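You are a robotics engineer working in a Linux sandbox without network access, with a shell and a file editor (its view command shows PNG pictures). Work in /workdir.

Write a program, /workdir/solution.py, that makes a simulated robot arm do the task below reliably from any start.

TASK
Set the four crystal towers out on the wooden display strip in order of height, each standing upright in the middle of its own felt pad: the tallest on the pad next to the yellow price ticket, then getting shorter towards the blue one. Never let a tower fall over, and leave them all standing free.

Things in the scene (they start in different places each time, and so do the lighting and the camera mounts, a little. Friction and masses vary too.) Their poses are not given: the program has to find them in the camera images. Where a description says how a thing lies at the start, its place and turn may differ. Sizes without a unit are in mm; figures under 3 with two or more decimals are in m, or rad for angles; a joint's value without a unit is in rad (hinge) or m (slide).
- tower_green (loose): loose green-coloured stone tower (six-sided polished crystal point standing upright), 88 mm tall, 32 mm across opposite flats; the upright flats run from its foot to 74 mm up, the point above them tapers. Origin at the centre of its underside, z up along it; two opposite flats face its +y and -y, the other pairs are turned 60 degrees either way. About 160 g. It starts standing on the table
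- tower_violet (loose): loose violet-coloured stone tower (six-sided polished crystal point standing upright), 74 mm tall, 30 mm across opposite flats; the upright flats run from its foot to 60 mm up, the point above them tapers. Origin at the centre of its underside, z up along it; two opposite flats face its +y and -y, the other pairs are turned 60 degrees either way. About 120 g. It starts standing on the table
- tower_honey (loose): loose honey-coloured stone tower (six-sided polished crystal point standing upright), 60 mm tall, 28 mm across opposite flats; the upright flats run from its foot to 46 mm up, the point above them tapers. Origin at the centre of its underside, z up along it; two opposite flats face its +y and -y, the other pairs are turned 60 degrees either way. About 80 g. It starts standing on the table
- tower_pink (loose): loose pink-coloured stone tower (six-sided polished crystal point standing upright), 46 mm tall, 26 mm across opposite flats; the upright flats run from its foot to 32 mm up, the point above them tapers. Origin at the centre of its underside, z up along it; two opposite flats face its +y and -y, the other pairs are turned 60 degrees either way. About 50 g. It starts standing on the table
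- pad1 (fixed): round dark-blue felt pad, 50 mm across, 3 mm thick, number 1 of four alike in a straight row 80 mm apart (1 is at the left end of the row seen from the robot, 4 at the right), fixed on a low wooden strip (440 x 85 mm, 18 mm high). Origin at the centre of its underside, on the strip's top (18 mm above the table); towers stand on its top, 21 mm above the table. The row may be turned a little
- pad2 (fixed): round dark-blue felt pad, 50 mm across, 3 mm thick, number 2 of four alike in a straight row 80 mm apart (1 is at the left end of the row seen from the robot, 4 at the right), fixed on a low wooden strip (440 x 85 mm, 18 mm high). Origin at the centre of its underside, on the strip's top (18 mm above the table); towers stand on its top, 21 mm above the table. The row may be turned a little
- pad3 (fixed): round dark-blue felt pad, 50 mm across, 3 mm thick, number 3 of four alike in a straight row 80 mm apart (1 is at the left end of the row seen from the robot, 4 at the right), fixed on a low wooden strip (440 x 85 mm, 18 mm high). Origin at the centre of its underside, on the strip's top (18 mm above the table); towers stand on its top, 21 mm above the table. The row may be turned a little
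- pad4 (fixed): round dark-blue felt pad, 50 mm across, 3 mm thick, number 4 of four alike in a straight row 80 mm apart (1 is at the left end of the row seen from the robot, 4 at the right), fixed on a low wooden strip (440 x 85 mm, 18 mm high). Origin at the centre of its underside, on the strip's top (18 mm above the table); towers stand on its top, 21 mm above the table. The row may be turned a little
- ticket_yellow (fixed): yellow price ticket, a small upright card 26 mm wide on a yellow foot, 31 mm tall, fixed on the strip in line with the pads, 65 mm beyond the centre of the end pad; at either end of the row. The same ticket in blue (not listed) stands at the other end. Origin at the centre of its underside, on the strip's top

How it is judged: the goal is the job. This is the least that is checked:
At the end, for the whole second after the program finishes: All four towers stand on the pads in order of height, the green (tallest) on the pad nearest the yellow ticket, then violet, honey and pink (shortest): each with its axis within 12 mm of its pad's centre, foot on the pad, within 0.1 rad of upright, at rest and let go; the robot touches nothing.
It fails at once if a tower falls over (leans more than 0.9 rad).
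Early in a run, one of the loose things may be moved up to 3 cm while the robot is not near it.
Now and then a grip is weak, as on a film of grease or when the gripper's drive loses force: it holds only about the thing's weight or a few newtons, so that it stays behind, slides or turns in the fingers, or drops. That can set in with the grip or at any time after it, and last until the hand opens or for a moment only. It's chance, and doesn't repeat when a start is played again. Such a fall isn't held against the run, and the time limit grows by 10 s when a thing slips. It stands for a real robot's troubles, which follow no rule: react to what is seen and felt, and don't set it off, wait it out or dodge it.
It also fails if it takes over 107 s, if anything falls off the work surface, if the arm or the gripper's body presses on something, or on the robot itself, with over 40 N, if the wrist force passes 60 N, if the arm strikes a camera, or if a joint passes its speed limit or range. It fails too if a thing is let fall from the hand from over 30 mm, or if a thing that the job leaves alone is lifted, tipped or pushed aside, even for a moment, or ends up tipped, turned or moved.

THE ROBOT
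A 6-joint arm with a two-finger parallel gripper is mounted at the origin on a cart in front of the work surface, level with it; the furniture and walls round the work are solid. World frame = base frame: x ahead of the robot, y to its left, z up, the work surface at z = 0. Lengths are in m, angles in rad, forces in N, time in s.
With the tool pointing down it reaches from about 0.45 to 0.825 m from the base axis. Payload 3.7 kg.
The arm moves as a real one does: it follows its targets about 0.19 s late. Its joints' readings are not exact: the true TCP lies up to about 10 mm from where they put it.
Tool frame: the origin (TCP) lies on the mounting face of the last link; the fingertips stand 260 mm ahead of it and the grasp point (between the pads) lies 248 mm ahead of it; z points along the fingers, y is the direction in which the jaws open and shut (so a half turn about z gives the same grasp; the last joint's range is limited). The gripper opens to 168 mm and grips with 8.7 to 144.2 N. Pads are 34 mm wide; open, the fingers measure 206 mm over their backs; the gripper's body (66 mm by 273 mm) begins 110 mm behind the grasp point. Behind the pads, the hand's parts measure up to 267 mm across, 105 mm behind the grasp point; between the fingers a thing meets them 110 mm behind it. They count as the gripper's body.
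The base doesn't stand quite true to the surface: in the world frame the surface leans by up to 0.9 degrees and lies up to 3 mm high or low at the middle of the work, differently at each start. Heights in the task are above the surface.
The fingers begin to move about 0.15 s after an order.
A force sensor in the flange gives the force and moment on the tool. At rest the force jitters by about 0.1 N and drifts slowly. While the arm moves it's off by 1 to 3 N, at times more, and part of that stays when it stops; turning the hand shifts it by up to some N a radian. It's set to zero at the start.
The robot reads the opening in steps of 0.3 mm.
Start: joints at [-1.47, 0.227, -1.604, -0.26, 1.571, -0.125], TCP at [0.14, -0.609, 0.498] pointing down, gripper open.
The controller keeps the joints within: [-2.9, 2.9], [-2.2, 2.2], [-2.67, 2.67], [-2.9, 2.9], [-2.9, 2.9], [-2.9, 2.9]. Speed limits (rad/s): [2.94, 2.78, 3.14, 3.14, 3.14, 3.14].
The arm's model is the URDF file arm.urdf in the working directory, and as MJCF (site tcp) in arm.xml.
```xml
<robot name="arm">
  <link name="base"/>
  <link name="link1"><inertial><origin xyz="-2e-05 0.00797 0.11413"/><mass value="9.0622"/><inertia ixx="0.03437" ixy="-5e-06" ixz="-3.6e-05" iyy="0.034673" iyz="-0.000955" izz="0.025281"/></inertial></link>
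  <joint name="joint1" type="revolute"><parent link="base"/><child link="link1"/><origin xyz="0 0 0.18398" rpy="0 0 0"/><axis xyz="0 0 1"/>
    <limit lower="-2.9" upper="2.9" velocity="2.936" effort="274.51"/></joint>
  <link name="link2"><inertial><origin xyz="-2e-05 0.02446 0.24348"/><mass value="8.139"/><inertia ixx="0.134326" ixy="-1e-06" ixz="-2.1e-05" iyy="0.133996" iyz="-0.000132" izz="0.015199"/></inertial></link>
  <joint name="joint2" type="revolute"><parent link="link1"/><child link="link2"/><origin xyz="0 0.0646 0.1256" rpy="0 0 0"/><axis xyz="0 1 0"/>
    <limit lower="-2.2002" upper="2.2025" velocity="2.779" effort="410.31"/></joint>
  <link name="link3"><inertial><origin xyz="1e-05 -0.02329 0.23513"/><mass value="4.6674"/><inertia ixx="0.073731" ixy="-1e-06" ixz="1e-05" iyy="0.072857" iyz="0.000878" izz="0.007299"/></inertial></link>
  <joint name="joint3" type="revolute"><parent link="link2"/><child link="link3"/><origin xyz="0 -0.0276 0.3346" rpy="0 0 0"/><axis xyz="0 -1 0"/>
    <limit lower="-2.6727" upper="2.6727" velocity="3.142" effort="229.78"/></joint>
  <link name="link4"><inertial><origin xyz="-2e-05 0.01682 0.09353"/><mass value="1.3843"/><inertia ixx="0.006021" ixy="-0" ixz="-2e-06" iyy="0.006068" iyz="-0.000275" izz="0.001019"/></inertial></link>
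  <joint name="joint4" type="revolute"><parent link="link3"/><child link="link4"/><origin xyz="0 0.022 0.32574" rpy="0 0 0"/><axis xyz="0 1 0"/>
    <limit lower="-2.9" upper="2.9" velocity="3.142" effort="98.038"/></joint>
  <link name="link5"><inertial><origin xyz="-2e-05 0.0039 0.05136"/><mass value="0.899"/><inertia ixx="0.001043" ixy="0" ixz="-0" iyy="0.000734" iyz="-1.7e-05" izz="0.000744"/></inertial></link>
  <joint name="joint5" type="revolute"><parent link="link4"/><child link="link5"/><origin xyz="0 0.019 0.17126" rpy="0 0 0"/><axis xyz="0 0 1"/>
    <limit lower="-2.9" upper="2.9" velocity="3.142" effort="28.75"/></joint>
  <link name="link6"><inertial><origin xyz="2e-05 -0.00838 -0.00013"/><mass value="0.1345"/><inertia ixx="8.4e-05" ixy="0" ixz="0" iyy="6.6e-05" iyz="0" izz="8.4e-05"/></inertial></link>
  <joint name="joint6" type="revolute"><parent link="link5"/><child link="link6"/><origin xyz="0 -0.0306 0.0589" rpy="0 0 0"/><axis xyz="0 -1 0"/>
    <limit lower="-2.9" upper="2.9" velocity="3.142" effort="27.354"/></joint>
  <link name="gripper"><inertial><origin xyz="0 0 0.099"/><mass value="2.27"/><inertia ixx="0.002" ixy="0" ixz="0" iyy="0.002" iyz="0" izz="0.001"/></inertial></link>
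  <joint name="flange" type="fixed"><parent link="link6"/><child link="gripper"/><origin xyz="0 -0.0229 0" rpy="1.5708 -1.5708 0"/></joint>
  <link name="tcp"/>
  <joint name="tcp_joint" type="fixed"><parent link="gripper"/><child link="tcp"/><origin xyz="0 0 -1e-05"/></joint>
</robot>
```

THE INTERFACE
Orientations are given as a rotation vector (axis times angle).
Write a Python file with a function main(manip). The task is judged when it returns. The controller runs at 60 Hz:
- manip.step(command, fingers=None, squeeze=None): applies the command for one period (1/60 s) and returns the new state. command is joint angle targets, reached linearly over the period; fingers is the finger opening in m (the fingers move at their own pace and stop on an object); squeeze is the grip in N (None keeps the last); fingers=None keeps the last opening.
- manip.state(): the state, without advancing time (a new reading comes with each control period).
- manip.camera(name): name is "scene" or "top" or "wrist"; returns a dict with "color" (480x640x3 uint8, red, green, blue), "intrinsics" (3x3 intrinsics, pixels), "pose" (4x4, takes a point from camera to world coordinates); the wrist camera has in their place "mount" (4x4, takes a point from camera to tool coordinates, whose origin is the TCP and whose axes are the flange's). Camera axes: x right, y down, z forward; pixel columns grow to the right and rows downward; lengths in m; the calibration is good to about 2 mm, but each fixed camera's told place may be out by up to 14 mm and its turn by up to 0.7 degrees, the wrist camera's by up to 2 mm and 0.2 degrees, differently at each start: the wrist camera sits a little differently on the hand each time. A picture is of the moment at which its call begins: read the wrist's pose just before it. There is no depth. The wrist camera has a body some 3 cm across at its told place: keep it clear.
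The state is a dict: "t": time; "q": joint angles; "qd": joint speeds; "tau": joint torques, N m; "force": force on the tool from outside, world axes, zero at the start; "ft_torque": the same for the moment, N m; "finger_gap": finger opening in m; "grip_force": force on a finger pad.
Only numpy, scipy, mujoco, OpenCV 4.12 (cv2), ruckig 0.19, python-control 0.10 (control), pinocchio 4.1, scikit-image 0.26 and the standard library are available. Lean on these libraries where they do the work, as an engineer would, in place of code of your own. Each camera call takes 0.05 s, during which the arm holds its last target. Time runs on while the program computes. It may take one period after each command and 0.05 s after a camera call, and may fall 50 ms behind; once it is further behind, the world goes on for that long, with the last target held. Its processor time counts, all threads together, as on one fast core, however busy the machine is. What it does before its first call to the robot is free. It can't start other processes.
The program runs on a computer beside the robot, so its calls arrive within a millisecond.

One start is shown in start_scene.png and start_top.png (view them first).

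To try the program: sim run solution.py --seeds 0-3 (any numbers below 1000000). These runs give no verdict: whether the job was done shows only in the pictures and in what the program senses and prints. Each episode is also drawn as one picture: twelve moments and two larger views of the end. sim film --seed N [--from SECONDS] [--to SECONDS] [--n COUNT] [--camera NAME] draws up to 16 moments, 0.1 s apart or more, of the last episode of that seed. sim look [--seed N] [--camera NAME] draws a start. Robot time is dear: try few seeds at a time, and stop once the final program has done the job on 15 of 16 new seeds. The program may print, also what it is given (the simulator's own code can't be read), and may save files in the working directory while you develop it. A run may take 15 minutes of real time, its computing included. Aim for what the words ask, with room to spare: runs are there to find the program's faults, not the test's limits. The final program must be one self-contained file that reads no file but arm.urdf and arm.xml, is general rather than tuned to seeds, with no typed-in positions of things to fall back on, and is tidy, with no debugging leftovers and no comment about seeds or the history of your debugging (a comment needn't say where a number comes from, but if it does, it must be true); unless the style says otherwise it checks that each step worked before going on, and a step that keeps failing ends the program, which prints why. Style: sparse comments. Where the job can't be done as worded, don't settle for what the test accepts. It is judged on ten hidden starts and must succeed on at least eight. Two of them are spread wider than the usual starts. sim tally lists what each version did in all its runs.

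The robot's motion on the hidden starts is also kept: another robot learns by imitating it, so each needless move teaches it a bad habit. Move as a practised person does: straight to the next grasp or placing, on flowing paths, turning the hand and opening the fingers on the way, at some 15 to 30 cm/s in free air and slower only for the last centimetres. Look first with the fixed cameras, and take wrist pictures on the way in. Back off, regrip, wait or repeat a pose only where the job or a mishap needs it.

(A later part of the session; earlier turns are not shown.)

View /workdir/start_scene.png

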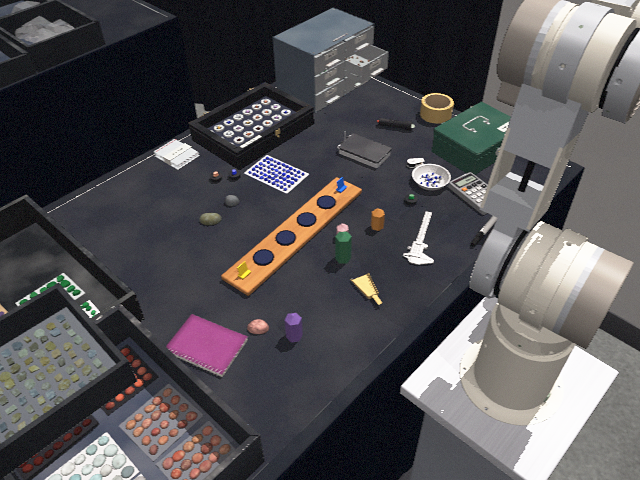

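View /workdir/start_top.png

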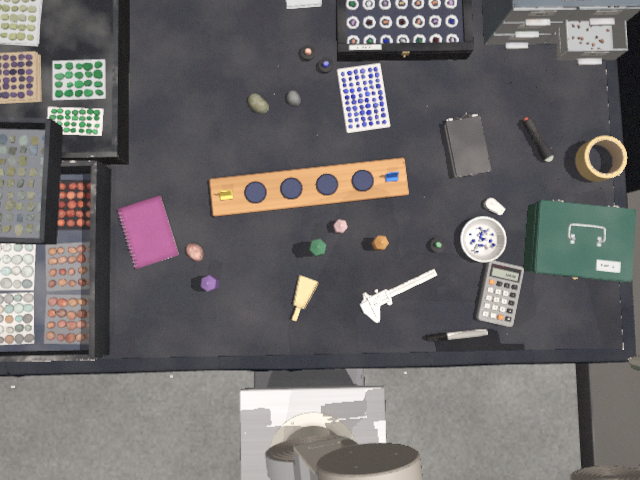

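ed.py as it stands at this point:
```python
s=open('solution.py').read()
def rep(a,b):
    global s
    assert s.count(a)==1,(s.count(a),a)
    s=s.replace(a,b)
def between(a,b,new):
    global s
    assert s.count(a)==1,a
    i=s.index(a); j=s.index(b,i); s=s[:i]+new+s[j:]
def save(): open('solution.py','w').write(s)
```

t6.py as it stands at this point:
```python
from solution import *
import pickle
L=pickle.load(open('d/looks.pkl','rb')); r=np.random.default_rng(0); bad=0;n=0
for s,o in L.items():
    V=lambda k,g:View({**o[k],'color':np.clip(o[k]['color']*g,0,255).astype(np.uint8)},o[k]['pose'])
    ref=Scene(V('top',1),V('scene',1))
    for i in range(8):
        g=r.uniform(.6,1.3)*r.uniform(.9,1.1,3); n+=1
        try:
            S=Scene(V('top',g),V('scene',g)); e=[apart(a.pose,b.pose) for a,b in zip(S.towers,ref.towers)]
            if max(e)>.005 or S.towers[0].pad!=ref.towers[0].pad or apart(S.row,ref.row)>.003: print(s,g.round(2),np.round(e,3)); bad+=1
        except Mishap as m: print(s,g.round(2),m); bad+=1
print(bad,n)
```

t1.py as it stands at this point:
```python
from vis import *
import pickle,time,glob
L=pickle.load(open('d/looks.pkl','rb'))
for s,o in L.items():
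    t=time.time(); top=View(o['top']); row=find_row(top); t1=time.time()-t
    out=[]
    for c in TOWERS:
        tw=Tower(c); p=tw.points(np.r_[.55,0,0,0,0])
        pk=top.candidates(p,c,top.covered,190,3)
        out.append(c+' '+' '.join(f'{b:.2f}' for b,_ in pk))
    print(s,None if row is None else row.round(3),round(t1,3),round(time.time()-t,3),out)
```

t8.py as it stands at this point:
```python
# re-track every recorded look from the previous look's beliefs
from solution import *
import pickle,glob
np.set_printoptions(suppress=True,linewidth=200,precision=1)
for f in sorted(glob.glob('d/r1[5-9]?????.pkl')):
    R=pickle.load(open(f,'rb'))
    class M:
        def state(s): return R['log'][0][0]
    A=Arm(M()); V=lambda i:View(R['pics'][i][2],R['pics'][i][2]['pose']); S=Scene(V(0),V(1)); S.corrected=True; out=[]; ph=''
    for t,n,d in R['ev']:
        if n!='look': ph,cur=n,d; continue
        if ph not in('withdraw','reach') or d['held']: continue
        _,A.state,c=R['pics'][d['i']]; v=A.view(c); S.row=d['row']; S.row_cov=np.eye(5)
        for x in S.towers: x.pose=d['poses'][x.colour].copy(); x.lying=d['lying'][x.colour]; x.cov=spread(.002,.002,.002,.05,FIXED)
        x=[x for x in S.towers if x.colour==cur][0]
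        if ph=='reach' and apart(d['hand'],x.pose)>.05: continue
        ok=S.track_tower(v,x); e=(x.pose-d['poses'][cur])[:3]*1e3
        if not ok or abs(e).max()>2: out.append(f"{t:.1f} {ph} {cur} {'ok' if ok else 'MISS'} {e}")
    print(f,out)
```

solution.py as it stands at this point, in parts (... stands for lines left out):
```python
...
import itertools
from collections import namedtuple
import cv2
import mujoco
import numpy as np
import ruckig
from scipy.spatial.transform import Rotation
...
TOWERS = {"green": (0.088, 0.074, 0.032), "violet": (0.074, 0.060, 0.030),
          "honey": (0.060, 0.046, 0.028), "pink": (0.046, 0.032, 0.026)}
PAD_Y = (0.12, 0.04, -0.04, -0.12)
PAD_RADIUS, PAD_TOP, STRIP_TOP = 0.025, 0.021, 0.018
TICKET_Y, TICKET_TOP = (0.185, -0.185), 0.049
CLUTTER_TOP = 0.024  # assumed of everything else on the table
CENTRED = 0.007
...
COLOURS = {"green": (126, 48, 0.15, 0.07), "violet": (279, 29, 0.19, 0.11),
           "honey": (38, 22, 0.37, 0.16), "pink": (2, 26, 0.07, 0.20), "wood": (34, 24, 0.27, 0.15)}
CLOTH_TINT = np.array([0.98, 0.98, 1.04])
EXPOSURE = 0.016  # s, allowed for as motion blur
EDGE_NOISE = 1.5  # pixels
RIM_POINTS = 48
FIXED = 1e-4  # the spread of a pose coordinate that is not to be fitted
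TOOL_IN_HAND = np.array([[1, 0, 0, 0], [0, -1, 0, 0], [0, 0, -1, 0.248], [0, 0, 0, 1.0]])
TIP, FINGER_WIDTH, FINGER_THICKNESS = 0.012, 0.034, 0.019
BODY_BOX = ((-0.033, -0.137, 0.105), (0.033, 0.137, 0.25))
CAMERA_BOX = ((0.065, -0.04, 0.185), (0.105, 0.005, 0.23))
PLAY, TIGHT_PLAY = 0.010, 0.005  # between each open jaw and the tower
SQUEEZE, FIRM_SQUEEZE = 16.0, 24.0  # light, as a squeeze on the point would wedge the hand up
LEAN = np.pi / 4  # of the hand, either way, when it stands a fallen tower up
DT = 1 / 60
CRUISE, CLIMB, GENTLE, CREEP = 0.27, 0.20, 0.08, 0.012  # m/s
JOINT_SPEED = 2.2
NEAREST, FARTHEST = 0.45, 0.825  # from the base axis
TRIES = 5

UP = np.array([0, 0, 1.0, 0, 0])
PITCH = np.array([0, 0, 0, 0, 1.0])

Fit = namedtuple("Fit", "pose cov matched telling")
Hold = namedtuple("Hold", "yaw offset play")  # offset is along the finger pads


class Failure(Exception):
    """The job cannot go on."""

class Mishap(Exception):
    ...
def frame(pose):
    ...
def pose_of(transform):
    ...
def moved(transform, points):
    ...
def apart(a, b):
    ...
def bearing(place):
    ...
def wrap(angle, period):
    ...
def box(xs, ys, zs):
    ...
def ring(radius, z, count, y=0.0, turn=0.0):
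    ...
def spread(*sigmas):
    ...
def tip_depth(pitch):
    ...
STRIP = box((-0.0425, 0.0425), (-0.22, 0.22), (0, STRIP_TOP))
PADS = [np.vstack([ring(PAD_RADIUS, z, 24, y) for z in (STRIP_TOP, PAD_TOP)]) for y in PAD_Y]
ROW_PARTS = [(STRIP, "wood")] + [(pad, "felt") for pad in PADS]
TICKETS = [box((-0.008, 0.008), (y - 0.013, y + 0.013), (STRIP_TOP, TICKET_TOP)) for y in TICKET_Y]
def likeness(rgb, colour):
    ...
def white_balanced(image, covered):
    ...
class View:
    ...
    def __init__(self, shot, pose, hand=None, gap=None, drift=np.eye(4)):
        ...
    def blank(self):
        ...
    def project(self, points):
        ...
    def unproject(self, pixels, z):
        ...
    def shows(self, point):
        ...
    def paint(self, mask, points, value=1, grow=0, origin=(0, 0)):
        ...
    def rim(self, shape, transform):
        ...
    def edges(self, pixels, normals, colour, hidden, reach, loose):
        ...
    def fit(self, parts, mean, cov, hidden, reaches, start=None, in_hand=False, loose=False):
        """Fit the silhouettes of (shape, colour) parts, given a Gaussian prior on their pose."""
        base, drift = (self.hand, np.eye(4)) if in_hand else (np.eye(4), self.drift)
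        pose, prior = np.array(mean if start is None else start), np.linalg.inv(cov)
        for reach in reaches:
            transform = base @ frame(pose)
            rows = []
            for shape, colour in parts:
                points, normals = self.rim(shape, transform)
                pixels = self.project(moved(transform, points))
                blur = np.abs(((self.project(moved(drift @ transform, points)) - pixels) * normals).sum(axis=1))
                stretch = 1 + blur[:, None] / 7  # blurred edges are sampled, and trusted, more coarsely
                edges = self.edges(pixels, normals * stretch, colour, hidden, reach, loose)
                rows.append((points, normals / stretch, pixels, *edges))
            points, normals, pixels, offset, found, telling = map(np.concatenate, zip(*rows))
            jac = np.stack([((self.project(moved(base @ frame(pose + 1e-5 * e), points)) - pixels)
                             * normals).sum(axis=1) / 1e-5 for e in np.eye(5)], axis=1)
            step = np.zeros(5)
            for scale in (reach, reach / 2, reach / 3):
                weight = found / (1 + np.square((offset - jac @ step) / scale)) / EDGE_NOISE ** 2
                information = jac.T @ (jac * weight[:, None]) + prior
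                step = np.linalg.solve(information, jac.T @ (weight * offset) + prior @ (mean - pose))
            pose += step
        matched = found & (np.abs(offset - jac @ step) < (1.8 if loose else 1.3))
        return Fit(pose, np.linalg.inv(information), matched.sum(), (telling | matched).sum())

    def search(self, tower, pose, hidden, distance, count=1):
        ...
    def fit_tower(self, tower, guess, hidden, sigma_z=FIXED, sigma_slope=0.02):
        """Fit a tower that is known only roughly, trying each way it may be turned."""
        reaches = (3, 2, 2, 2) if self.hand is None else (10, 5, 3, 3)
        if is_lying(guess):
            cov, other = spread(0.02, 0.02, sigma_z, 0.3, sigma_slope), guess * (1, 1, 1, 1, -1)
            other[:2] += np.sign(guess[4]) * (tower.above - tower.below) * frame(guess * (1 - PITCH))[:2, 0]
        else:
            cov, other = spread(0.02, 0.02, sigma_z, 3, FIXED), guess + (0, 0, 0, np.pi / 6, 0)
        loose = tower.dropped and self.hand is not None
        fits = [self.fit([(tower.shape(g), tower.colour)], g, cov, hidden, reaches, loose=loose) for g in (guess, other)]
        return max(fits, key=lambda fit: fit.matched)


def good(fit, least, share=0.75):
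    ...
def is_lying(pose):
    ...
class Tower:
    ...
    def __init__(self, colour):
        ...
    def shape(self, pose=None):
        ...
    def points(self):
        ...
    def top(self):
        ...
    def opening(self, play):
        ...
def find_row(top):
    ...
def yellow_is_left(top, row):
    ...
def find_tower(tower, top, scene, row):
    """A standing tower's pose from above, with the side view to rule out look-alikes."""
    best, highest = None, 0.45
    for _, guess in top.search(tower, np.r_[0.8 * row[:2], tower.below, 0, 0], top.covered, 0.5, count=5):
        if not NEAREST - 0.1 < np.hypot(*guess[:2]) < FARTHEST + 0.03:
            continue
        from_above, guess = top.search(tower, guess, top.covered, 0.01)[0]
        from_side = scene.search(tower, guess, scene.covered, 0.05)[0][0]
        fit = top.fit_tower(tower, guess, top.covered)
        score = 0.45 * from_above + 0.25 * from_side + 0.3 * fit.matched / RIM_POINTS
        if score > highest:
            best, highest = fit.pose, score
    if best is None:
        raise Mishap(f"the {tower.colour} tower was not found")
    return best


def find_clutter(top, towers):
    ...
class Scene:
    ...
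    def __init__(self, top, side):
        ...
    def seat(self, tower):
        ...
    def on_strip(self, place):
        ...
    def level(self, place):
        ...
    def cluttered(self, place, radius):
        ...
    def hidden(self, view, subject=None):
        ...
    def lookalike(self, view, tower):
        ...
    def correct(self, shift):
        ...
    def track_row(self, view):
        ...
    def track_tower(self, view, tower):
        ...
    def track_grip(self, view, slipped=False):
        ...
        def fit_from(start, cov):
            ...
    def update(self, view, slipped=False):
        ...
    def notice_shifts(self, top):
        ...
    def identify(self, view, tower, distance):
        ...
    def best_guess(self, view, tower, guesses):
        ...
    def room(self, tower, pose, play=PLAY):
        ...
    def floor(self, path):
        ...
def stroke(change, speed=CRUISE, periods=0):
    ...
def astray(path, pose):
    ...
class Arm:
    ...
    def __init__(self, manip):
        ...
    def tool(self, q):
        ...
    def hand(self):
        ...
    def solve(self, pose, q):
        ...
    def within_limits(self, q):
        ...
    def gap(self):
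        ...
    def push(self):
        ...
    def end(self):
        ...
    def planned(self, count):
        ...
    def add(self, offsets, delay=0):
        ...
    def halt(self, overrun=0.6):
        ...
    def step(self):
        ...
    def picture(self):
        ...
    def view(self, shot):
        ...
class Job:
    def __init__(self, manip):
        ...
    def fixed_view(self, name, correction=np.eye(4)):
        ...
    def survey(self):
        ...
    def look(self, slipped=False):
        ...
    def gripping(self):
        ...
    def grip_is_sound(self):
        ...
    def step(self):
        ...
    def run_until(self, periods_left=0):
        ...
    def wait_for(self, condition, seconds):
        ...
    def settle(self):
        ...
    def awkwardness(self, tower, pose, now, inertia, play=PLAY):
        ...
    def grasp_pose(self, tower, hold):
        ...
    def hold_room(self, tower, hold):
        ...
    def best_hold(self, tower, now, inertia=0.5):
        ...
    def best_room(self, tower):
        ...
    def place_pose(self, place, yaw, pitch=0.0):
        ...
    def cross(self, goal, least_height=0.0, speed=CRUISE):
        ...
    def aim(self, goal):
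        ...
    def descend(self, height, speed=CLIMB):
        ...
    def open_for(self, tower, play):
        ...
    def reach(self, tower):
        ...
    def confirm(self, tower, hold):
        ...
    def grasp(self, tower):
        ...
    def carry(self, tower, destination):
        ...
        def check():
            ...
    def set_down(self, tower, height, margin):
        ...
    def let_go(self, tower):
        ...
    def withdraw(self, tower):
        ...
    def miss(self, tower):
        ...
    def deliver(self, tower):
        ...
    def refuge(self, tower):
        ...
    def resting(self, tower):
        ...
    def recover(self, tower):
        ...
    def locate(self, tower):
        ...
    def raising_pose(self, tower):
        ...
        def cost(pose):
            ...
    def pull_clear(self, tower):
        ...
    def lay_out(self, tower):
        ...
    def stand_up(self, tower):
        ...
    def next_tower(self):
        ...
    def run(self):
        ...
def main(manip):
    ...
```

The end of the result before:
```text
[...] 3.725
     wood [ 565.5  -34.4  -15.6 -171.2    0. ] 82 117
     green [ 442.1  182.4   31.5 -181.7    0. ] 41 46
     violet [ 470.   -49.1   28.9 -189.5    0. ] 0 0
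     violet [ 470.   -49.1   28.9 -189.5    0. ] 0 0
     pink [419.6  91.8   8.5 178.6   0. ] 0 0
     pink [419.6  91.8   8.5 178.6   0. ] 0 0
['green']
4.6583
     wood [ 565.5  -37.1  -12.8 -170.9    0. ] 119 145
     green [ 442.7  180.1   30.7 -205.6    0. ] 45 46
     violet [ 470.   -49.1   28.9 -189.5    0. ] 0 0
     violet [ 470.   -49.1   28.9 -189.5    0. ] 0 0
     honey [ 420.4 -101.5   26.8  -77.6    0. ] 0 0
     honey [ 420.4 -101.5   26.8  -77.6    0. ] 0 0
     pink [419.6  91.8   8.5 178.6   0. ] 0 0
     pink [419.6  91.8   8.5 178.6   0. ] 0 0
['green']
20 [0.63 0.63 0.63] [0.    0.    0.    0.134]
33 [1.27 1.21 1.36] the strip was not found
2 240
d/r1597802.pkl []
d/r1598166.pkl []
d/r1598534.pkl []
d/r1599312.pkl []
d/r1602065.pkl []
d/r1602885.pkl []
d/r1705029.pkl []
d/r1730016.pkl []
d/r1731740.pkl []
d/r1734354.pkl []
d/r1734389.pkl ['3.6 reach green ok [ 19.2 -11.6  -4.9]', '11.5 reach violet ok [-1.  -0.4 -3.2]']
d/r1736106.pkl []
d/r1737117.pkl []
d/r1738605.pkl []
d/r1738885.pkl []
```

```bash
cd /workdir; export OMP_NUM_THREADS=1 OPENBLAS_NUM_THREADS=1; cat > t9.py <<'E'
from solution import *
import pickle,glob
L=list(pickle.load(open('d/looks.pkl','rb')).items())
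for f in sorted(glob.glob('d/r1[5-9]?????.pkl')):
    R=pickle.load(open(f,'rb')); L.append((f[3:10],dict(top=R['pics'][0][2],scene=R['pics'][1][2])))
for s,o in L:
  for g in (1,):
    V=lambda k:View({**o[k],'color':np.clip(o[k]['color']*float(g),0,255).astype(np.uint8)},o[k]['pose'])
    top,scene=V('top'),V('scene'); row=find_row(top); line=''
    for c in TOWERS:
        tower=Tower(c); r=[]
        for _, guess in top.search(tower, np.r_[0.8 * row[:2], tower.below, 0, 0], top.covered, 0.5, count=5):
            if not NEAREST - 0.1 < np.hypot(*guess[:2]) < FARTHEST + 0.03: continue
            a, guess = top.search(tower, guess, top.covered, 0.01)[0]; b=scene.search(tower, guess, scene.covered, 0.05)[0][0]; m=top.fit_tower(tower, guess, top.covered).matched/48
            r.append((.45*a+.25*b+.3*m,a,b,m))
        r=sorted(r)[::-1]+[(0,0,0,0)]
        line+=f' {c[0]} {r[0][0]:.2f}/{r[1][0]:.2f}'
    print(s,line,np.round(r[0][1:],2),np.round(r[1][1:],2))
E
python t9.py; python mkdev.py;  i=0; t(){ python mock.py one "$1" | cut -c1-100; python an.py d/mock.pkl $2 $3 | sed 's/row\[[^]]*\]//; s/cpu[0-9]* //' | cut -c1-170; cp m.png m$i.png; cp p.png p$i.png; i=$((i+1)); }; t "(36, (2, 1.14, 99, 0.5), False)" 10.5 15;  t "(16, (3, 0.85, 99, 0.5), False)" 14 20; t "(46, (1, 1.15, 99, 0.5), False)" 4 12; python -c "
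import cv2,numpy as np
cv2.imwrite('m.png',np.vstack([cv2.imread(f'm{i}.png')[:600] for i in range(3)]))"
```

View /workdir/m.png

```text
10  g 0.86/0.00 v 0.89/0.00 h 0.91/0.44 p 0.89/0.68 [0.86 0.81 1.  ] [0.69 0.59 0.75]
11  g 0.90/0.00 v 0.85/0.60 h 0.91/0.50 p 0.89/0.71 [0.84 0.83 1.  ] [0.72 0.58 0.79]
12  g 0.83/0.00 v 0.84/0.64 h 0.83/0.50 p 0.80/0.68 [0.87 0.46 1.  ] [0.71 0.51 0.77]
13  g 0.90/0.00 v 0.92/0.00 h 0.91/0.43 p 0.87/0.67 [0.85 0.75 1.  ] [0.68 0.54 0.75]
14  g 0.88/0.46 v 0.91/0.00 h 0.91/0.49 p 0.85/0.68 [0.81 0.74 1.  ] [0.68 0.58 0.77]
15  g 0.79/0.41 v 0.91/0.04 h 0.80/0.40 p 0.85/0.70 [0.89 0.6  1.  ] [0.72 0.54 0.81]
16  g 0.87/0.43 v 0.90/0.66 h 0.92/0.42 p 0.82/0.71 [0.81 0.62 1.  ] [0.72 0.55 0.83]
17  g 0.87/0.47 v 0.85/0.00 h 0.88/0.49 p 0.86/0.68 [0.82 0.76 1.  ] [0.7  0.57 0.75]
18  g 0.87/0.00 v 0.88/0.70 h 0.91/0.47 p 0.90/0.69 [0.93 0.72 1.  ] [0.71 0.57 0.75]
19  g 0.93/0.44 v 0.90/0.73 h 0.90/0.42 p 0.86/0.69 [0.86 0.7  1.  ] [0.71 0.57 0.75]
20  g 0.90/0.00 v 0.94/0.00 h 0.90/0.42 p 0.86/0.72 [0.8 0.8 1. ] [0.71 0.56 0.85]
21  g 0.84/0.00 v 0.93/0.34 h 0.89/0.46 p 0.85/0.69 [0.9  0.58 1.  ] [0.7  0.51 0.83]
22  g 0.88/0.43 v 0.87/0.00 h 0.92/0.49 p 0.83/0.68 [0.83 0.63 1.  ] [0.7  0.54 0.77]
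23  g 0.91/0.43 v 0.90/0.71 h 0.91/0.41 p 0.87/0.68 [0.86 0.73 1.  ] [0.7  0.59 0.73]
24  g 0.92/0.43 v 0.90/0.02 h 0.85/0.50 p 0.81/0.70 [0.85 0.5  1.  ] [0.73 0.52 0.79]
25  g 0.93/0.44 v 0.88/0.04 h 0.93/0.43 p 0.85/0.66 [0.83 0.72 1.  ] [0.68 0.57 0.71]
26  g 0.86/0.00 v 0.88/0.00 h 0.90/0.54 p 0.86/0.70 [0.89 0.63 1.  ] [0.72 0.57 0.77]
27  g 0.90/0.40 v 0.91/0.00 h 0.90/0.46 p 0.82/0.68 [0.77 0.8  0.92] [0.7  0.55 0.75]
28  g 0.87/0.00 v 0.94/0.00 h 0.91/0.46 p 0.86/0.71 [0.82 0.75 1.  ] [0.73 0.57 0.79]
29  g 0.88/0.47 v 0.91/0.00 h 0.92/0.48 p 0.89/0.68 [0.88 0.76 1.  ] [0.7  0.59 0.73]
30  g 0.91/0.43 v 0.88/0.66 h 0.90/0.46 p 0.87/0.71 [0.81 0.81 1.  ] [0.71 0.57 0.81]
31  g 0.84/0.00 v 0.91/0.73 h 0.89/0.48 p 0.83/0.71 [0.86 0.56 1.  ] [0.73 0.51 0.83]
32  g 0.81/0.00 v 0.82/0.60 h 0.90/0.56 p 0.80/0.70 [0.81 0.57 0.98] [0.73 0.56 0.77]
33  g 0.83/0.43 v 0.84/0.00 h 0.92/0.42 p 0.85/0.70 [0.79 0.76 1.  ] [0.71 0.56 0.81]
34  g 0.74/0.00 v 0.90/0.28 h 0.89/0.43 p 0.85/0.67 [0.86 0.66 1.  ] [0.68 0.54 0.75]
35  g 0.88/0.44 v 0.86/0.40 h 0.91/0.45 p 0.86/0.70 [0.83 0.73 1.  ] [0.71 0.59 0.79]
36  g 0.79/0.00 v 0.91/0.00 h 0.92/0.48 p 0.82/0.73 [0.79 0.65 1.  ] [0.72 0.68 0.79]
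37  g 0.91/0.00 v 0.87/0.66 h 0.92/0.47 p 0.82/0.69 [0.86 0.53 1.  ] [0.72 0.57 0.73]
38  g 0.84/0.00 v 0.88/0.37 h 0.89/0.47 p 0.81/0.68 [0.85 0.52 1.  ] [0.71 0.54 0.73]
39  g 0.85/0.46 v 0.94/0.00 h 0.91/0.47 p 0.83/0.71 [0.85 0.58 1.  ] [0.72 0.58 0.81]
1597802  g 0.90/0.00 v 0.81/0.55 h 0.90/0.45 p 0.84/0.68 [0.85 0.65 1.  ] [0.69 0.56 0.75]
1598166  g 0.89/0.00 v 0.86/0.00 h 0.88/0.48 p 0.78/0.70 [0.84 0.43 1.  ] [0.72 0.51 0.83]
1598534  g 0.84/0.44 v 0.87/0.00 h 0.92/0.48 p 0.79/0.69 [0.82 0.52 0.98] [0.71 0.56 0.75]
1599312  g 0.84/0.45 v 0.92/0.00 h 0.95/0.44 p 0.89/0.73 [0.84 0.84 1.  ] [0.76 0.59 0.81]
1602065  g 0.94/0.00 v 0.86/0.58 h 0.91/0.42 p 0.85/0.71 [0.84 0.69 1.  ] [0.73 0.56 0.81]
1602885  g 0.84/0.00 v 0.90/0.00 h 0.88/0.47 p 0.79/0.68 [0.8  0.52 1.  ] [0.7  0.53 0.77]
1705029  g 0.90/0.00 v 0.81/0.55 h 0.90/0.45 p 0.84/0.68 [0.85 0.65 1.  ] [0.69 0.56 0.75]
1730016  g 0.89/0.45 v 0.90/0.00 h 0.93/0.48 p 0.87/0.69 [0.85 0.76 1.  ] [0.71 0.57 0.75]
1731740  g 0.83/0.00 v 0.86/0.62 h 0.91/0.43 p 0.80/0.67 [0.81 0.54 1.  ] [0.68 0.52 0.79]
1734354  g 0.90/0.00 v 0.95/0.00 h 0.90/0.48 p 0.91/0.68 [0.89 0.85 1.  ] [0.69 0.58 0.75]
1734389  g 0.84/0.45 v 0.85/0.02 h 0.90/0.42 p 0.83/0.69 [0.88 0.52 1.  ] [0.71 0.51 0.79]
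1736106  g 0.86/0.43 v 0.92/0.00 h 0.90/0.48 p 0.80/0.70 [0.84 0.5  1.  ] [0.73 0.54 0.79]
1737117  g 0.92/0.32 v 0.87/0.61 h 0.93/0.44 p 0.90/0.71 [0.87 0.84 1.  ] [0.7  0.57 0.83]
1738605  g 0.90/0.42 v 0.87/0.67 h 0.91/0.47 p 0.83/0.72 [0.86 0.58 1.  ] [0.76 0.53 0.83]
1738885  g 0.85/0.43 v 0.83/0.64 h 0.92/0.44 p 0.77/0.69 [0.81 0.44 1.  ] [0.71 0.53 0.81]
ok   (36, (2, 1.14, 99, 0.5), False) t=46.3 miss=[0.2 0.4 0.4 0.1] peak=76 fell={'violet': 10.4} low
   10.70 seen gp   hand[ 565.1   72.6  142.5 -568.1]  violet[ 566.7   70.5   55.4 -563.5    0. ] 
10.70 locate violet
11.48 stand_up violet
11.48 reach violet
   11.80 seen vp   hand[ 568.6   70.6  188.6 -578.4]  violet[  659.1    73.9    15.9  2053.8 -1571.6] 
ok   (16, (3, 0.85, 99, 0.5), False) t=33.5 miss=[0.1 0.2 0.3 0.4] peak=33 fell={'honey': 14.4} low4
14.07 recover honey
   14.63 seen g    hand[ 583.   183.1  152.6 -333.4]  honey[ 582.2  184.2   24.3 -330.7    0. ] 
14.63 locate honey
15.35 stand_up honey
15.35 reach honey
   15.72 seen h    hand[ 580.3  183.1  186.3 -309. ]  honey[  535.7   155.7    11.2   261.2 -1566.7] 
   17.67 seen h    hand[535.5 156.7  58.2 261.2]  honey[  536.1   156.3    11.    254.7 -1572.8] 
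   18.00 seen h    hand[535.7 157.   31.5 257.5]  honey[  536.1   156.3    11.2   256.  -1573.5] 
18.07 grasp honey
19.95 set_down honey
FAIL (46, (1, 1.15, 99, 0.5), False) t=41.5 miss=[999.  275.1 233.2 356.3] peak=18 fell={} low4=0.34
   4.37 seen g    hand[551.7  -0.3  52.5  16.3]  green[551.8  -0.9  51.9  16.4  -0.3] grip[ 0.1 -0.6 -0.6  0.1 -0.3]
   4.88 seen g    hand[582.2 -53.2  96.9 290.8]  green[582.4 -53.5  96.4 291.4   1.2] grip[ 0.  -0.4 -0.5  0.6  1.1]
5.15 recover green
   5.42 seen g    hand[ 621.6 -122.9   96.2  651.3]  green[ 622.5 -123.4   63.6  650.8    6.7] grip[  0.5  -0.9 -32.6  -0.5   6.7]
5.42 let_go green
   5.82 seen      hand[ 620.6 -121.3   96.2  642.7]  green[ 622.5 -123.4   63.6  650.8    0. ] 
5.82 locate green
9.93 reach green
   11.37 seen p    hand[  324.   -421.7   211.7 -1371.7]  green[ 618.8 -118.8   61.6  679.8    0. ] 
   11.90 seen p    hand[  424.2  -319.1   190.7 -1386.2]  green[ 618.8 -118.8   61.6  679.8    0. ]
```

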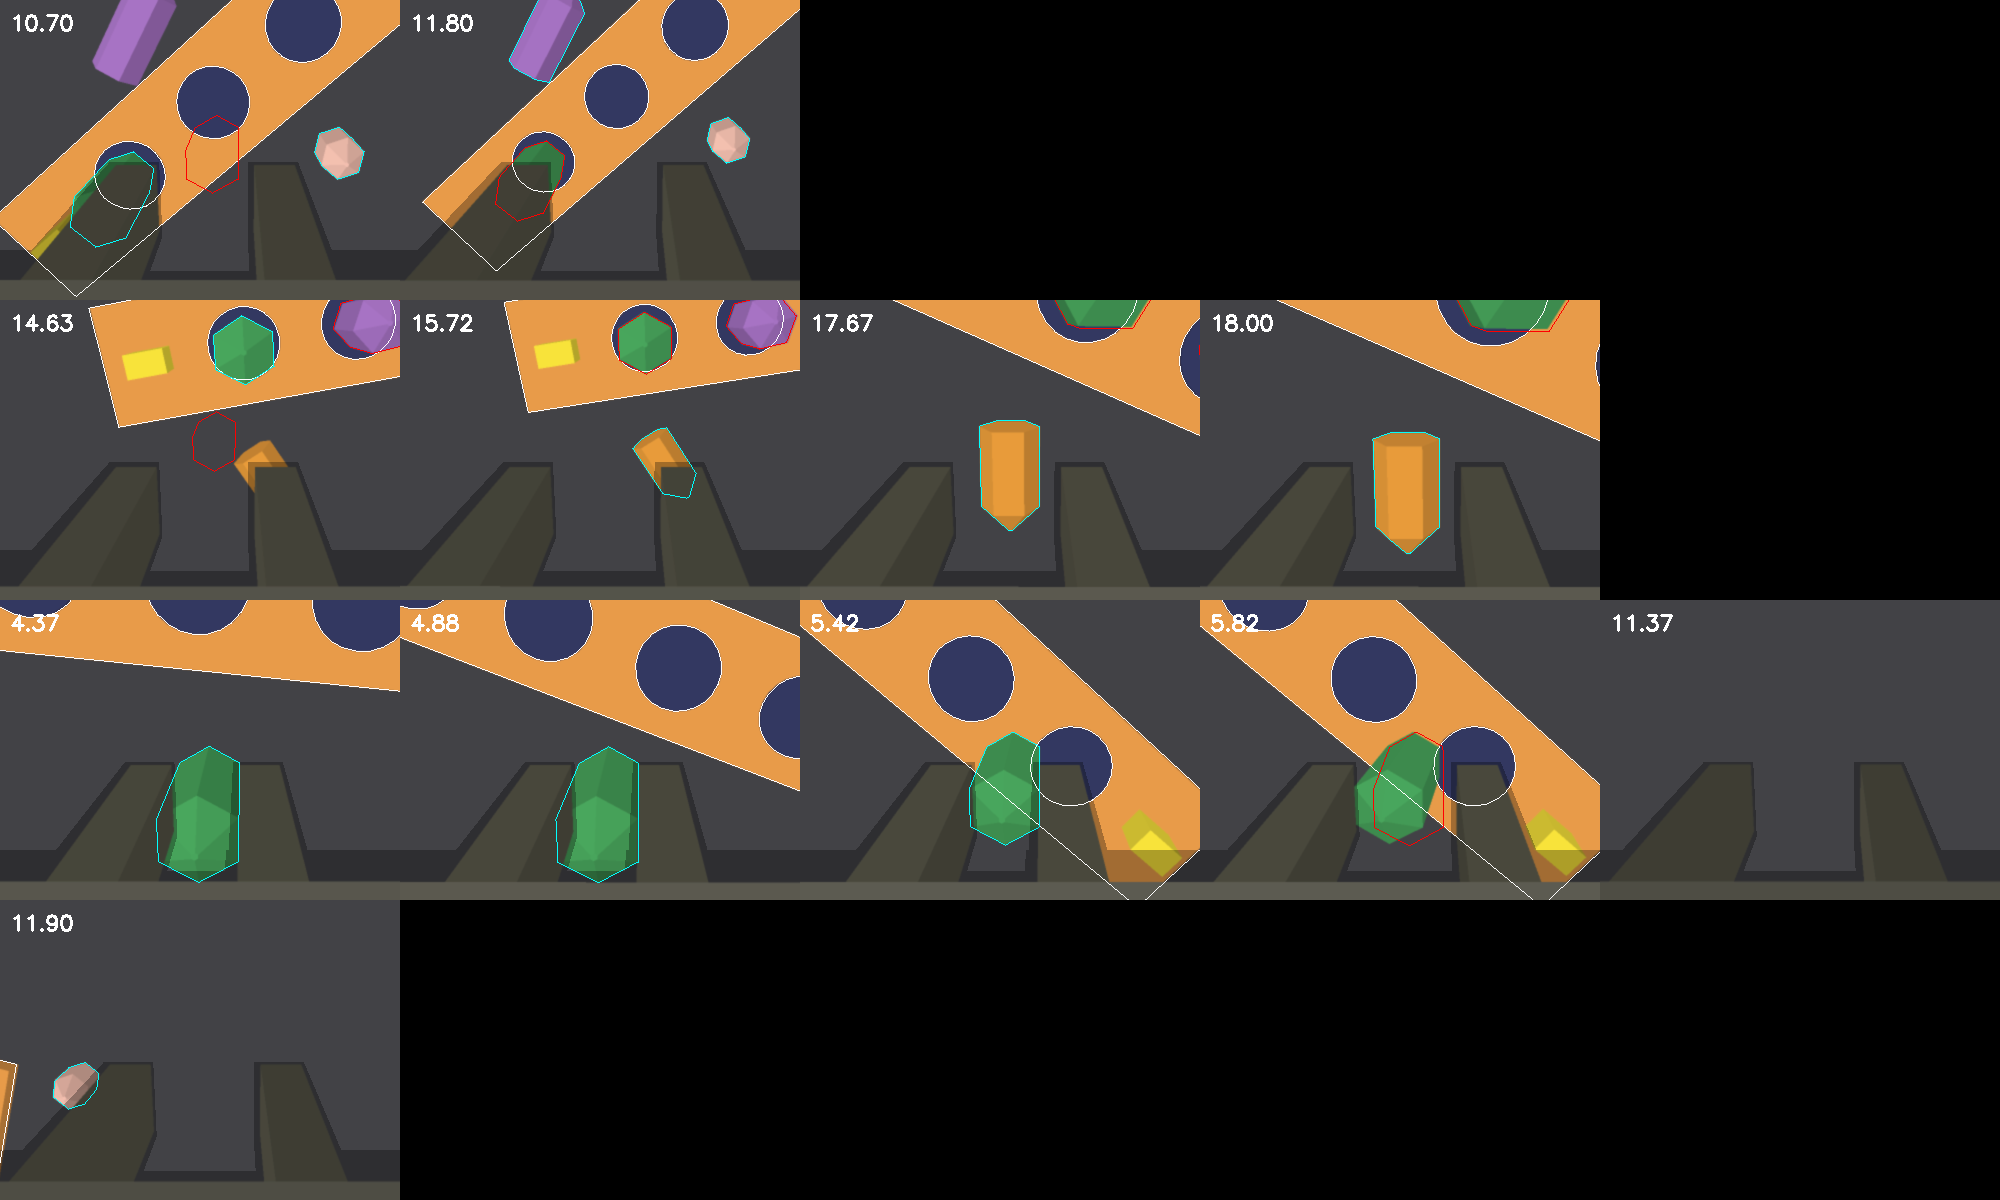

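```bash
cd /workdir; export OMP_NUM_THREADS=1 OPENBLAS_NUM_THREADS=1; python - <<'E'
from ed import *
rep('"pose cov matched telling")','"pose cov matched telling closeness")')
rep('''        matched = found & (np.abs(offset - jac @ step) < (1.8 if loose else 1.3))
        return Fit(pose, np.linalg.inv(information), matched.sum(), (telling | matched).sum())''','''        error = np.abs(offset - jac @ step) / (1.8 if loose else 1.3)
        matched = found & (error < 1)
        return Fit(pose, np.linalg.inv(information), matched.sum(), (telling | matched).sum(),
                   np.mean(matched * (1 - error)))''')
rep("0.45 * from_above + 0.25 * from_side + 0.3 * fit.matched / RIM_POINTS","0.35 * from_above + 0.15 * from_side + 0.5 * fit.closeness")
rep("best, highest = None, 0.45","best, highest = None, 0.4")
rep("for g in (guess, other)]\n        return max(fits, key=lambda fit: fit.matched)","for g in (guess, other)]\n        return max(fits, key=lambda fit: fit.closeness)")
save()
E
sed -i 's|\.matched/48|.closeness|; s|\.45\*a+\.25\*b+\.3\*m|.35*a+.15*b+.5*m|' t9.py; python t9.py; python t6.py
```

```text
10  g 0.68/0.00 v 0.75/0.00 h 0.76/0.36 p 0.84/0.59 [0.86 0.81 0.83] [0.69 0.59 0.53]
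11  g 0.73/0.00 v 0.74/0.55 h 0.85/0.40 p 0.79/0.61 [0.84 0.83 0.74] [0.72 0.58 0.53]
12  g 0.69/0.00 v 0.74/0.54 h 0.70/0.40 p 0.83/0.58 [0.87 0.46 0.91] [0.71 0.51 0.5 ]
13  g 0.71/0.00 v 0.75/0.00 h 0.76/0.36 p 0.75/0.57 [0.85 0.75 0.68] [0.68 0.54 0.5 ]
14  g 0.71/0.38 v 0.86/0.00 h 0.77/0.38 p 0.70/0.59 [0.81 0.74 0.62] [0.68 0.58 0.52]
15  g 0.62/0.35 v 0.82/0.03 h 0.63/0.32 p 0.79/0.60 [0.89 0.6  0.78] [0.72 0.54 0.54]
16  g 0.75/0.37 v 0.72/0.53 h 0.73/0.35 p 0.77/0.59 [0.81 0.62 0.78] [0.72 0.55 0.52]
17  g 0.70/0.39 v 0.74/0.00 h 0.67/0.38 p 0.86/0.56 [0.82 0.76 0.91] [0.7  0.57 0.47]
18  g 0.72/0.00 v 0.71/0.57 h 0.78/0.39 p 0.88/0.60 [0.93 0.72 0.9 ] [0.71 0.57 0.53]
19  g 0.73/0.37 v 0.80/0.67 h 0.71/0.34 p 0.86/0.59 [0.86 0.7  0.9 ] [0.71 0.57 0.52]
20  g 0.78/0.00 v 0.79/0.00 h 0.85/0.34 p 0.85/0.60 [0.8  0.8  0.89] [0.71 0.56 0.52]
21  g 0.64/0.00 v 0.84/0.30 h 0.81/0.38 p 0.80/0.58 [0.9  0.58 0.8 ] [0.7  0.51 0.52]
22  g 0.64/0.36 v 0.74/0.00 h 0.75/0.39 p 0.82/0.58 [0.83 0.63 0.88] [0.7  0.54 0.5 ]
23  g 0.76/0.36 v 0.85/0.70 h 0.88/0.35 p 0.86/0.57 [0.86 0.73 0.9 ] [0.7  0.59 0.48]
24  g 0.79/0.36 v 0.70/0.02 h 0.76/0.40 p 0.81/0.56 [0.85 0.5  0.87] [0.73 0.52 0.46]
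25  g 0.79/0.37 v 0.78/0.04 h 0.82/0.35 p 0.82/0.57 [0.83 0.72 0.84] [0.68 0.57 0.49]
26  g 0.73/0.00 v 0.64/0.00 h 0.72/0.41 p 0.81/0.60 [0.89 0.63 0.82] [0.72 0.57 0.52]
27  g 0.80/0.35 v 0.79/0.00 h 0.75/0.37 p 0.63/0.59 [0.77 0.8  0.47] [0.7  0.55 0.52]
28  g 0.75/0.00 v 0.75/0.00 h 0.75/0.37 p 0.85/0.62 [0.82 0.75 0.89] [0.73 0.57 0.56]
29  g 0.64/0.40 v 0.70/0.00 h 0.88/0.39 p 0.87/0.58 [0.88 0.76 0.89] [0.7  0.59 0.5 ]
30  g 0.78/0.37 v 0.74/0.58 h 0.82/0.37 p 0.81/0.60 [0.81 0.81 0.81] [0.71 0.57 0.53]
31  g 0.70/0.00 v 0.81/0.67 h 0.68/0.39 p 0.76/0.60 [0.86 0.56 0.76] [0.73 0.51 0.53]
32  g 0.63/0.00 v 0.68/0.49 h 0.68/0.44 p 0.63/0.59 [0.81 0.57 0.53] [0.73 0.56 0.5 ]
33  g 0.67/0.38 v 0.68/0.00 h 0.84/0.35 p 0.65/0.60 [0.79 0.76 0.51] [0.71 0.56 0.54]
34  g 0.64/0.00 v 0.68/0.25 h 0.77/0.36 p 0.82/0.57 [0.86 0.66 0.85] [0.68 0.54 0.5 ]
35  g 0.76/0.39 v 0.79/0.36 h 0.79/0.37 p 0.75/0.58 [0.83 0.73 0.71] [0.71 0.59 0.49]
36  g 0.62/0.00 v 0.77/0.00 h 0.73/0.39 p 0.67/0.61 [0.79 0.65 0.6 ] [0.72 0.68 0.52]
37  g 0.80/0.00 v 0.75/0.58 h 0.77/0.38 p 0.78/0.59 [0.86 0.53 0.79] [0.72 0.57 0.5 ]
38  g 0.69/0.00 v 0.66/0.32 h 0.81/0.39 p 0.83/0.57 [0.85 0.52 0.9 ] [0.71 0.54 0.48]
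39  g 0.74/0.38 v 0.79/0.00 h 0.87/0.37 p 0.80/0.60 [0.85 0.58 0.84] [0.72 0.58 0.52]
1597802  g 0.66/0.00 v 0.64/0.46 h 0.72/0.37 p 0.76/0.59 [0.85 0.65 0.73] [0.69 0.56 0.52]
1598166  g 0.79/0.00 v 0.70/0.00 h 0.69/0.38 p 0.79/0.60 [0.84 0.43 0.87] [0.72 0.51 0.54]
1598534  g 0.65/0.36 v 0.64/0.00 h 0.72/0.37 p 0.68/0.58 [0.82 0.52 0.63] [0.71 0.56 0.49]
1599312  g 0.70/0.37 v 0.73/0.00 h 0.91/0.35 p 0.81/0.64 [0.84 0.84 0.78] [0.76 0.59 0.56]
1602065  g 0.81/0.00 v 0.66/0.45 h 0.73/0.36 p 0.78/0.61 [0.84 0.69 0.77] [0.73 0.56 0.55]
1602885  g 0.64/0.00 v 0.78/0.00 h 0.66/0.39 p 0.66/0.59 [0.8  0.52 0.6 ] [0.7  0.53 0.53]
1705029  g 0.66/0.00 v 0.64/0.46 h 0.72/0.37 p 0.76/0.59 [0.85 0.65 0.73] [0.69 0.56 0.52]
1730016  g 0.77/0.39 v 0.83/0.00 h 0.89/0.39 p 0.81/0.59 [0.85 0.76 0.8 ] [0.71 0.57 0.52]
1731740  g 0.73/0.00 v 0.64/0.47 h 0.74/0.35 p 0.73/0.59 [0.81 0.54 0.73] [0.68 0.52 0.56]
1734354  g 0.78/0.00 v 0.78/0.00 h 0.78/0.37 p 0.84/0.58 [0.89 0.85 0.8 ] [0.69 0.58 0.5 ]
1734389  g 0.64/0.37 v 0.69/0.01 h 0.70/0.35 p 0.85/0.59 [0.88 0.52 0.92] [0.71 0.51 0.52]
1736106  g 0.73/0.37 v 0.73/0.00 h 0.77/0.39 p 0.74/0.60 [0.84 0.5  0.74] [0.73 0.54 0.53]
1737117  g 0.80/0.25 v 0.68/0.49 h 0.81/0.37 p 0.85/0.62 [0.87 0.84 0.85] [0.7  0.57 0.57]
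1738605  g 0.76/0.36 v 0.75/0.60 h 0.82/0.39 p 0.82/0.61 [0.86 0.58 0.86] [0.76 0.53 0.54]
1738885  g 0.74/0.37 v 0.70/0.52 h 0.79/0.36 p 0.67/0.59 [0.81 0.44 0.64] [0.71 0.53 0.53]
33 [1.27 1.21 1.36] the strip was not found
33 [0.8  0.81 0.74] [0.    0.    0.    0.583]
33 [0.68 0.66 0.58] [0.001 0.    0.    0.583]
33 [0.77 0.91 0.89] [0.001 0.    0.    0.583]
33 [0.85 0.74 0.87] [0.    0.    0.    0.583]
5 240
```

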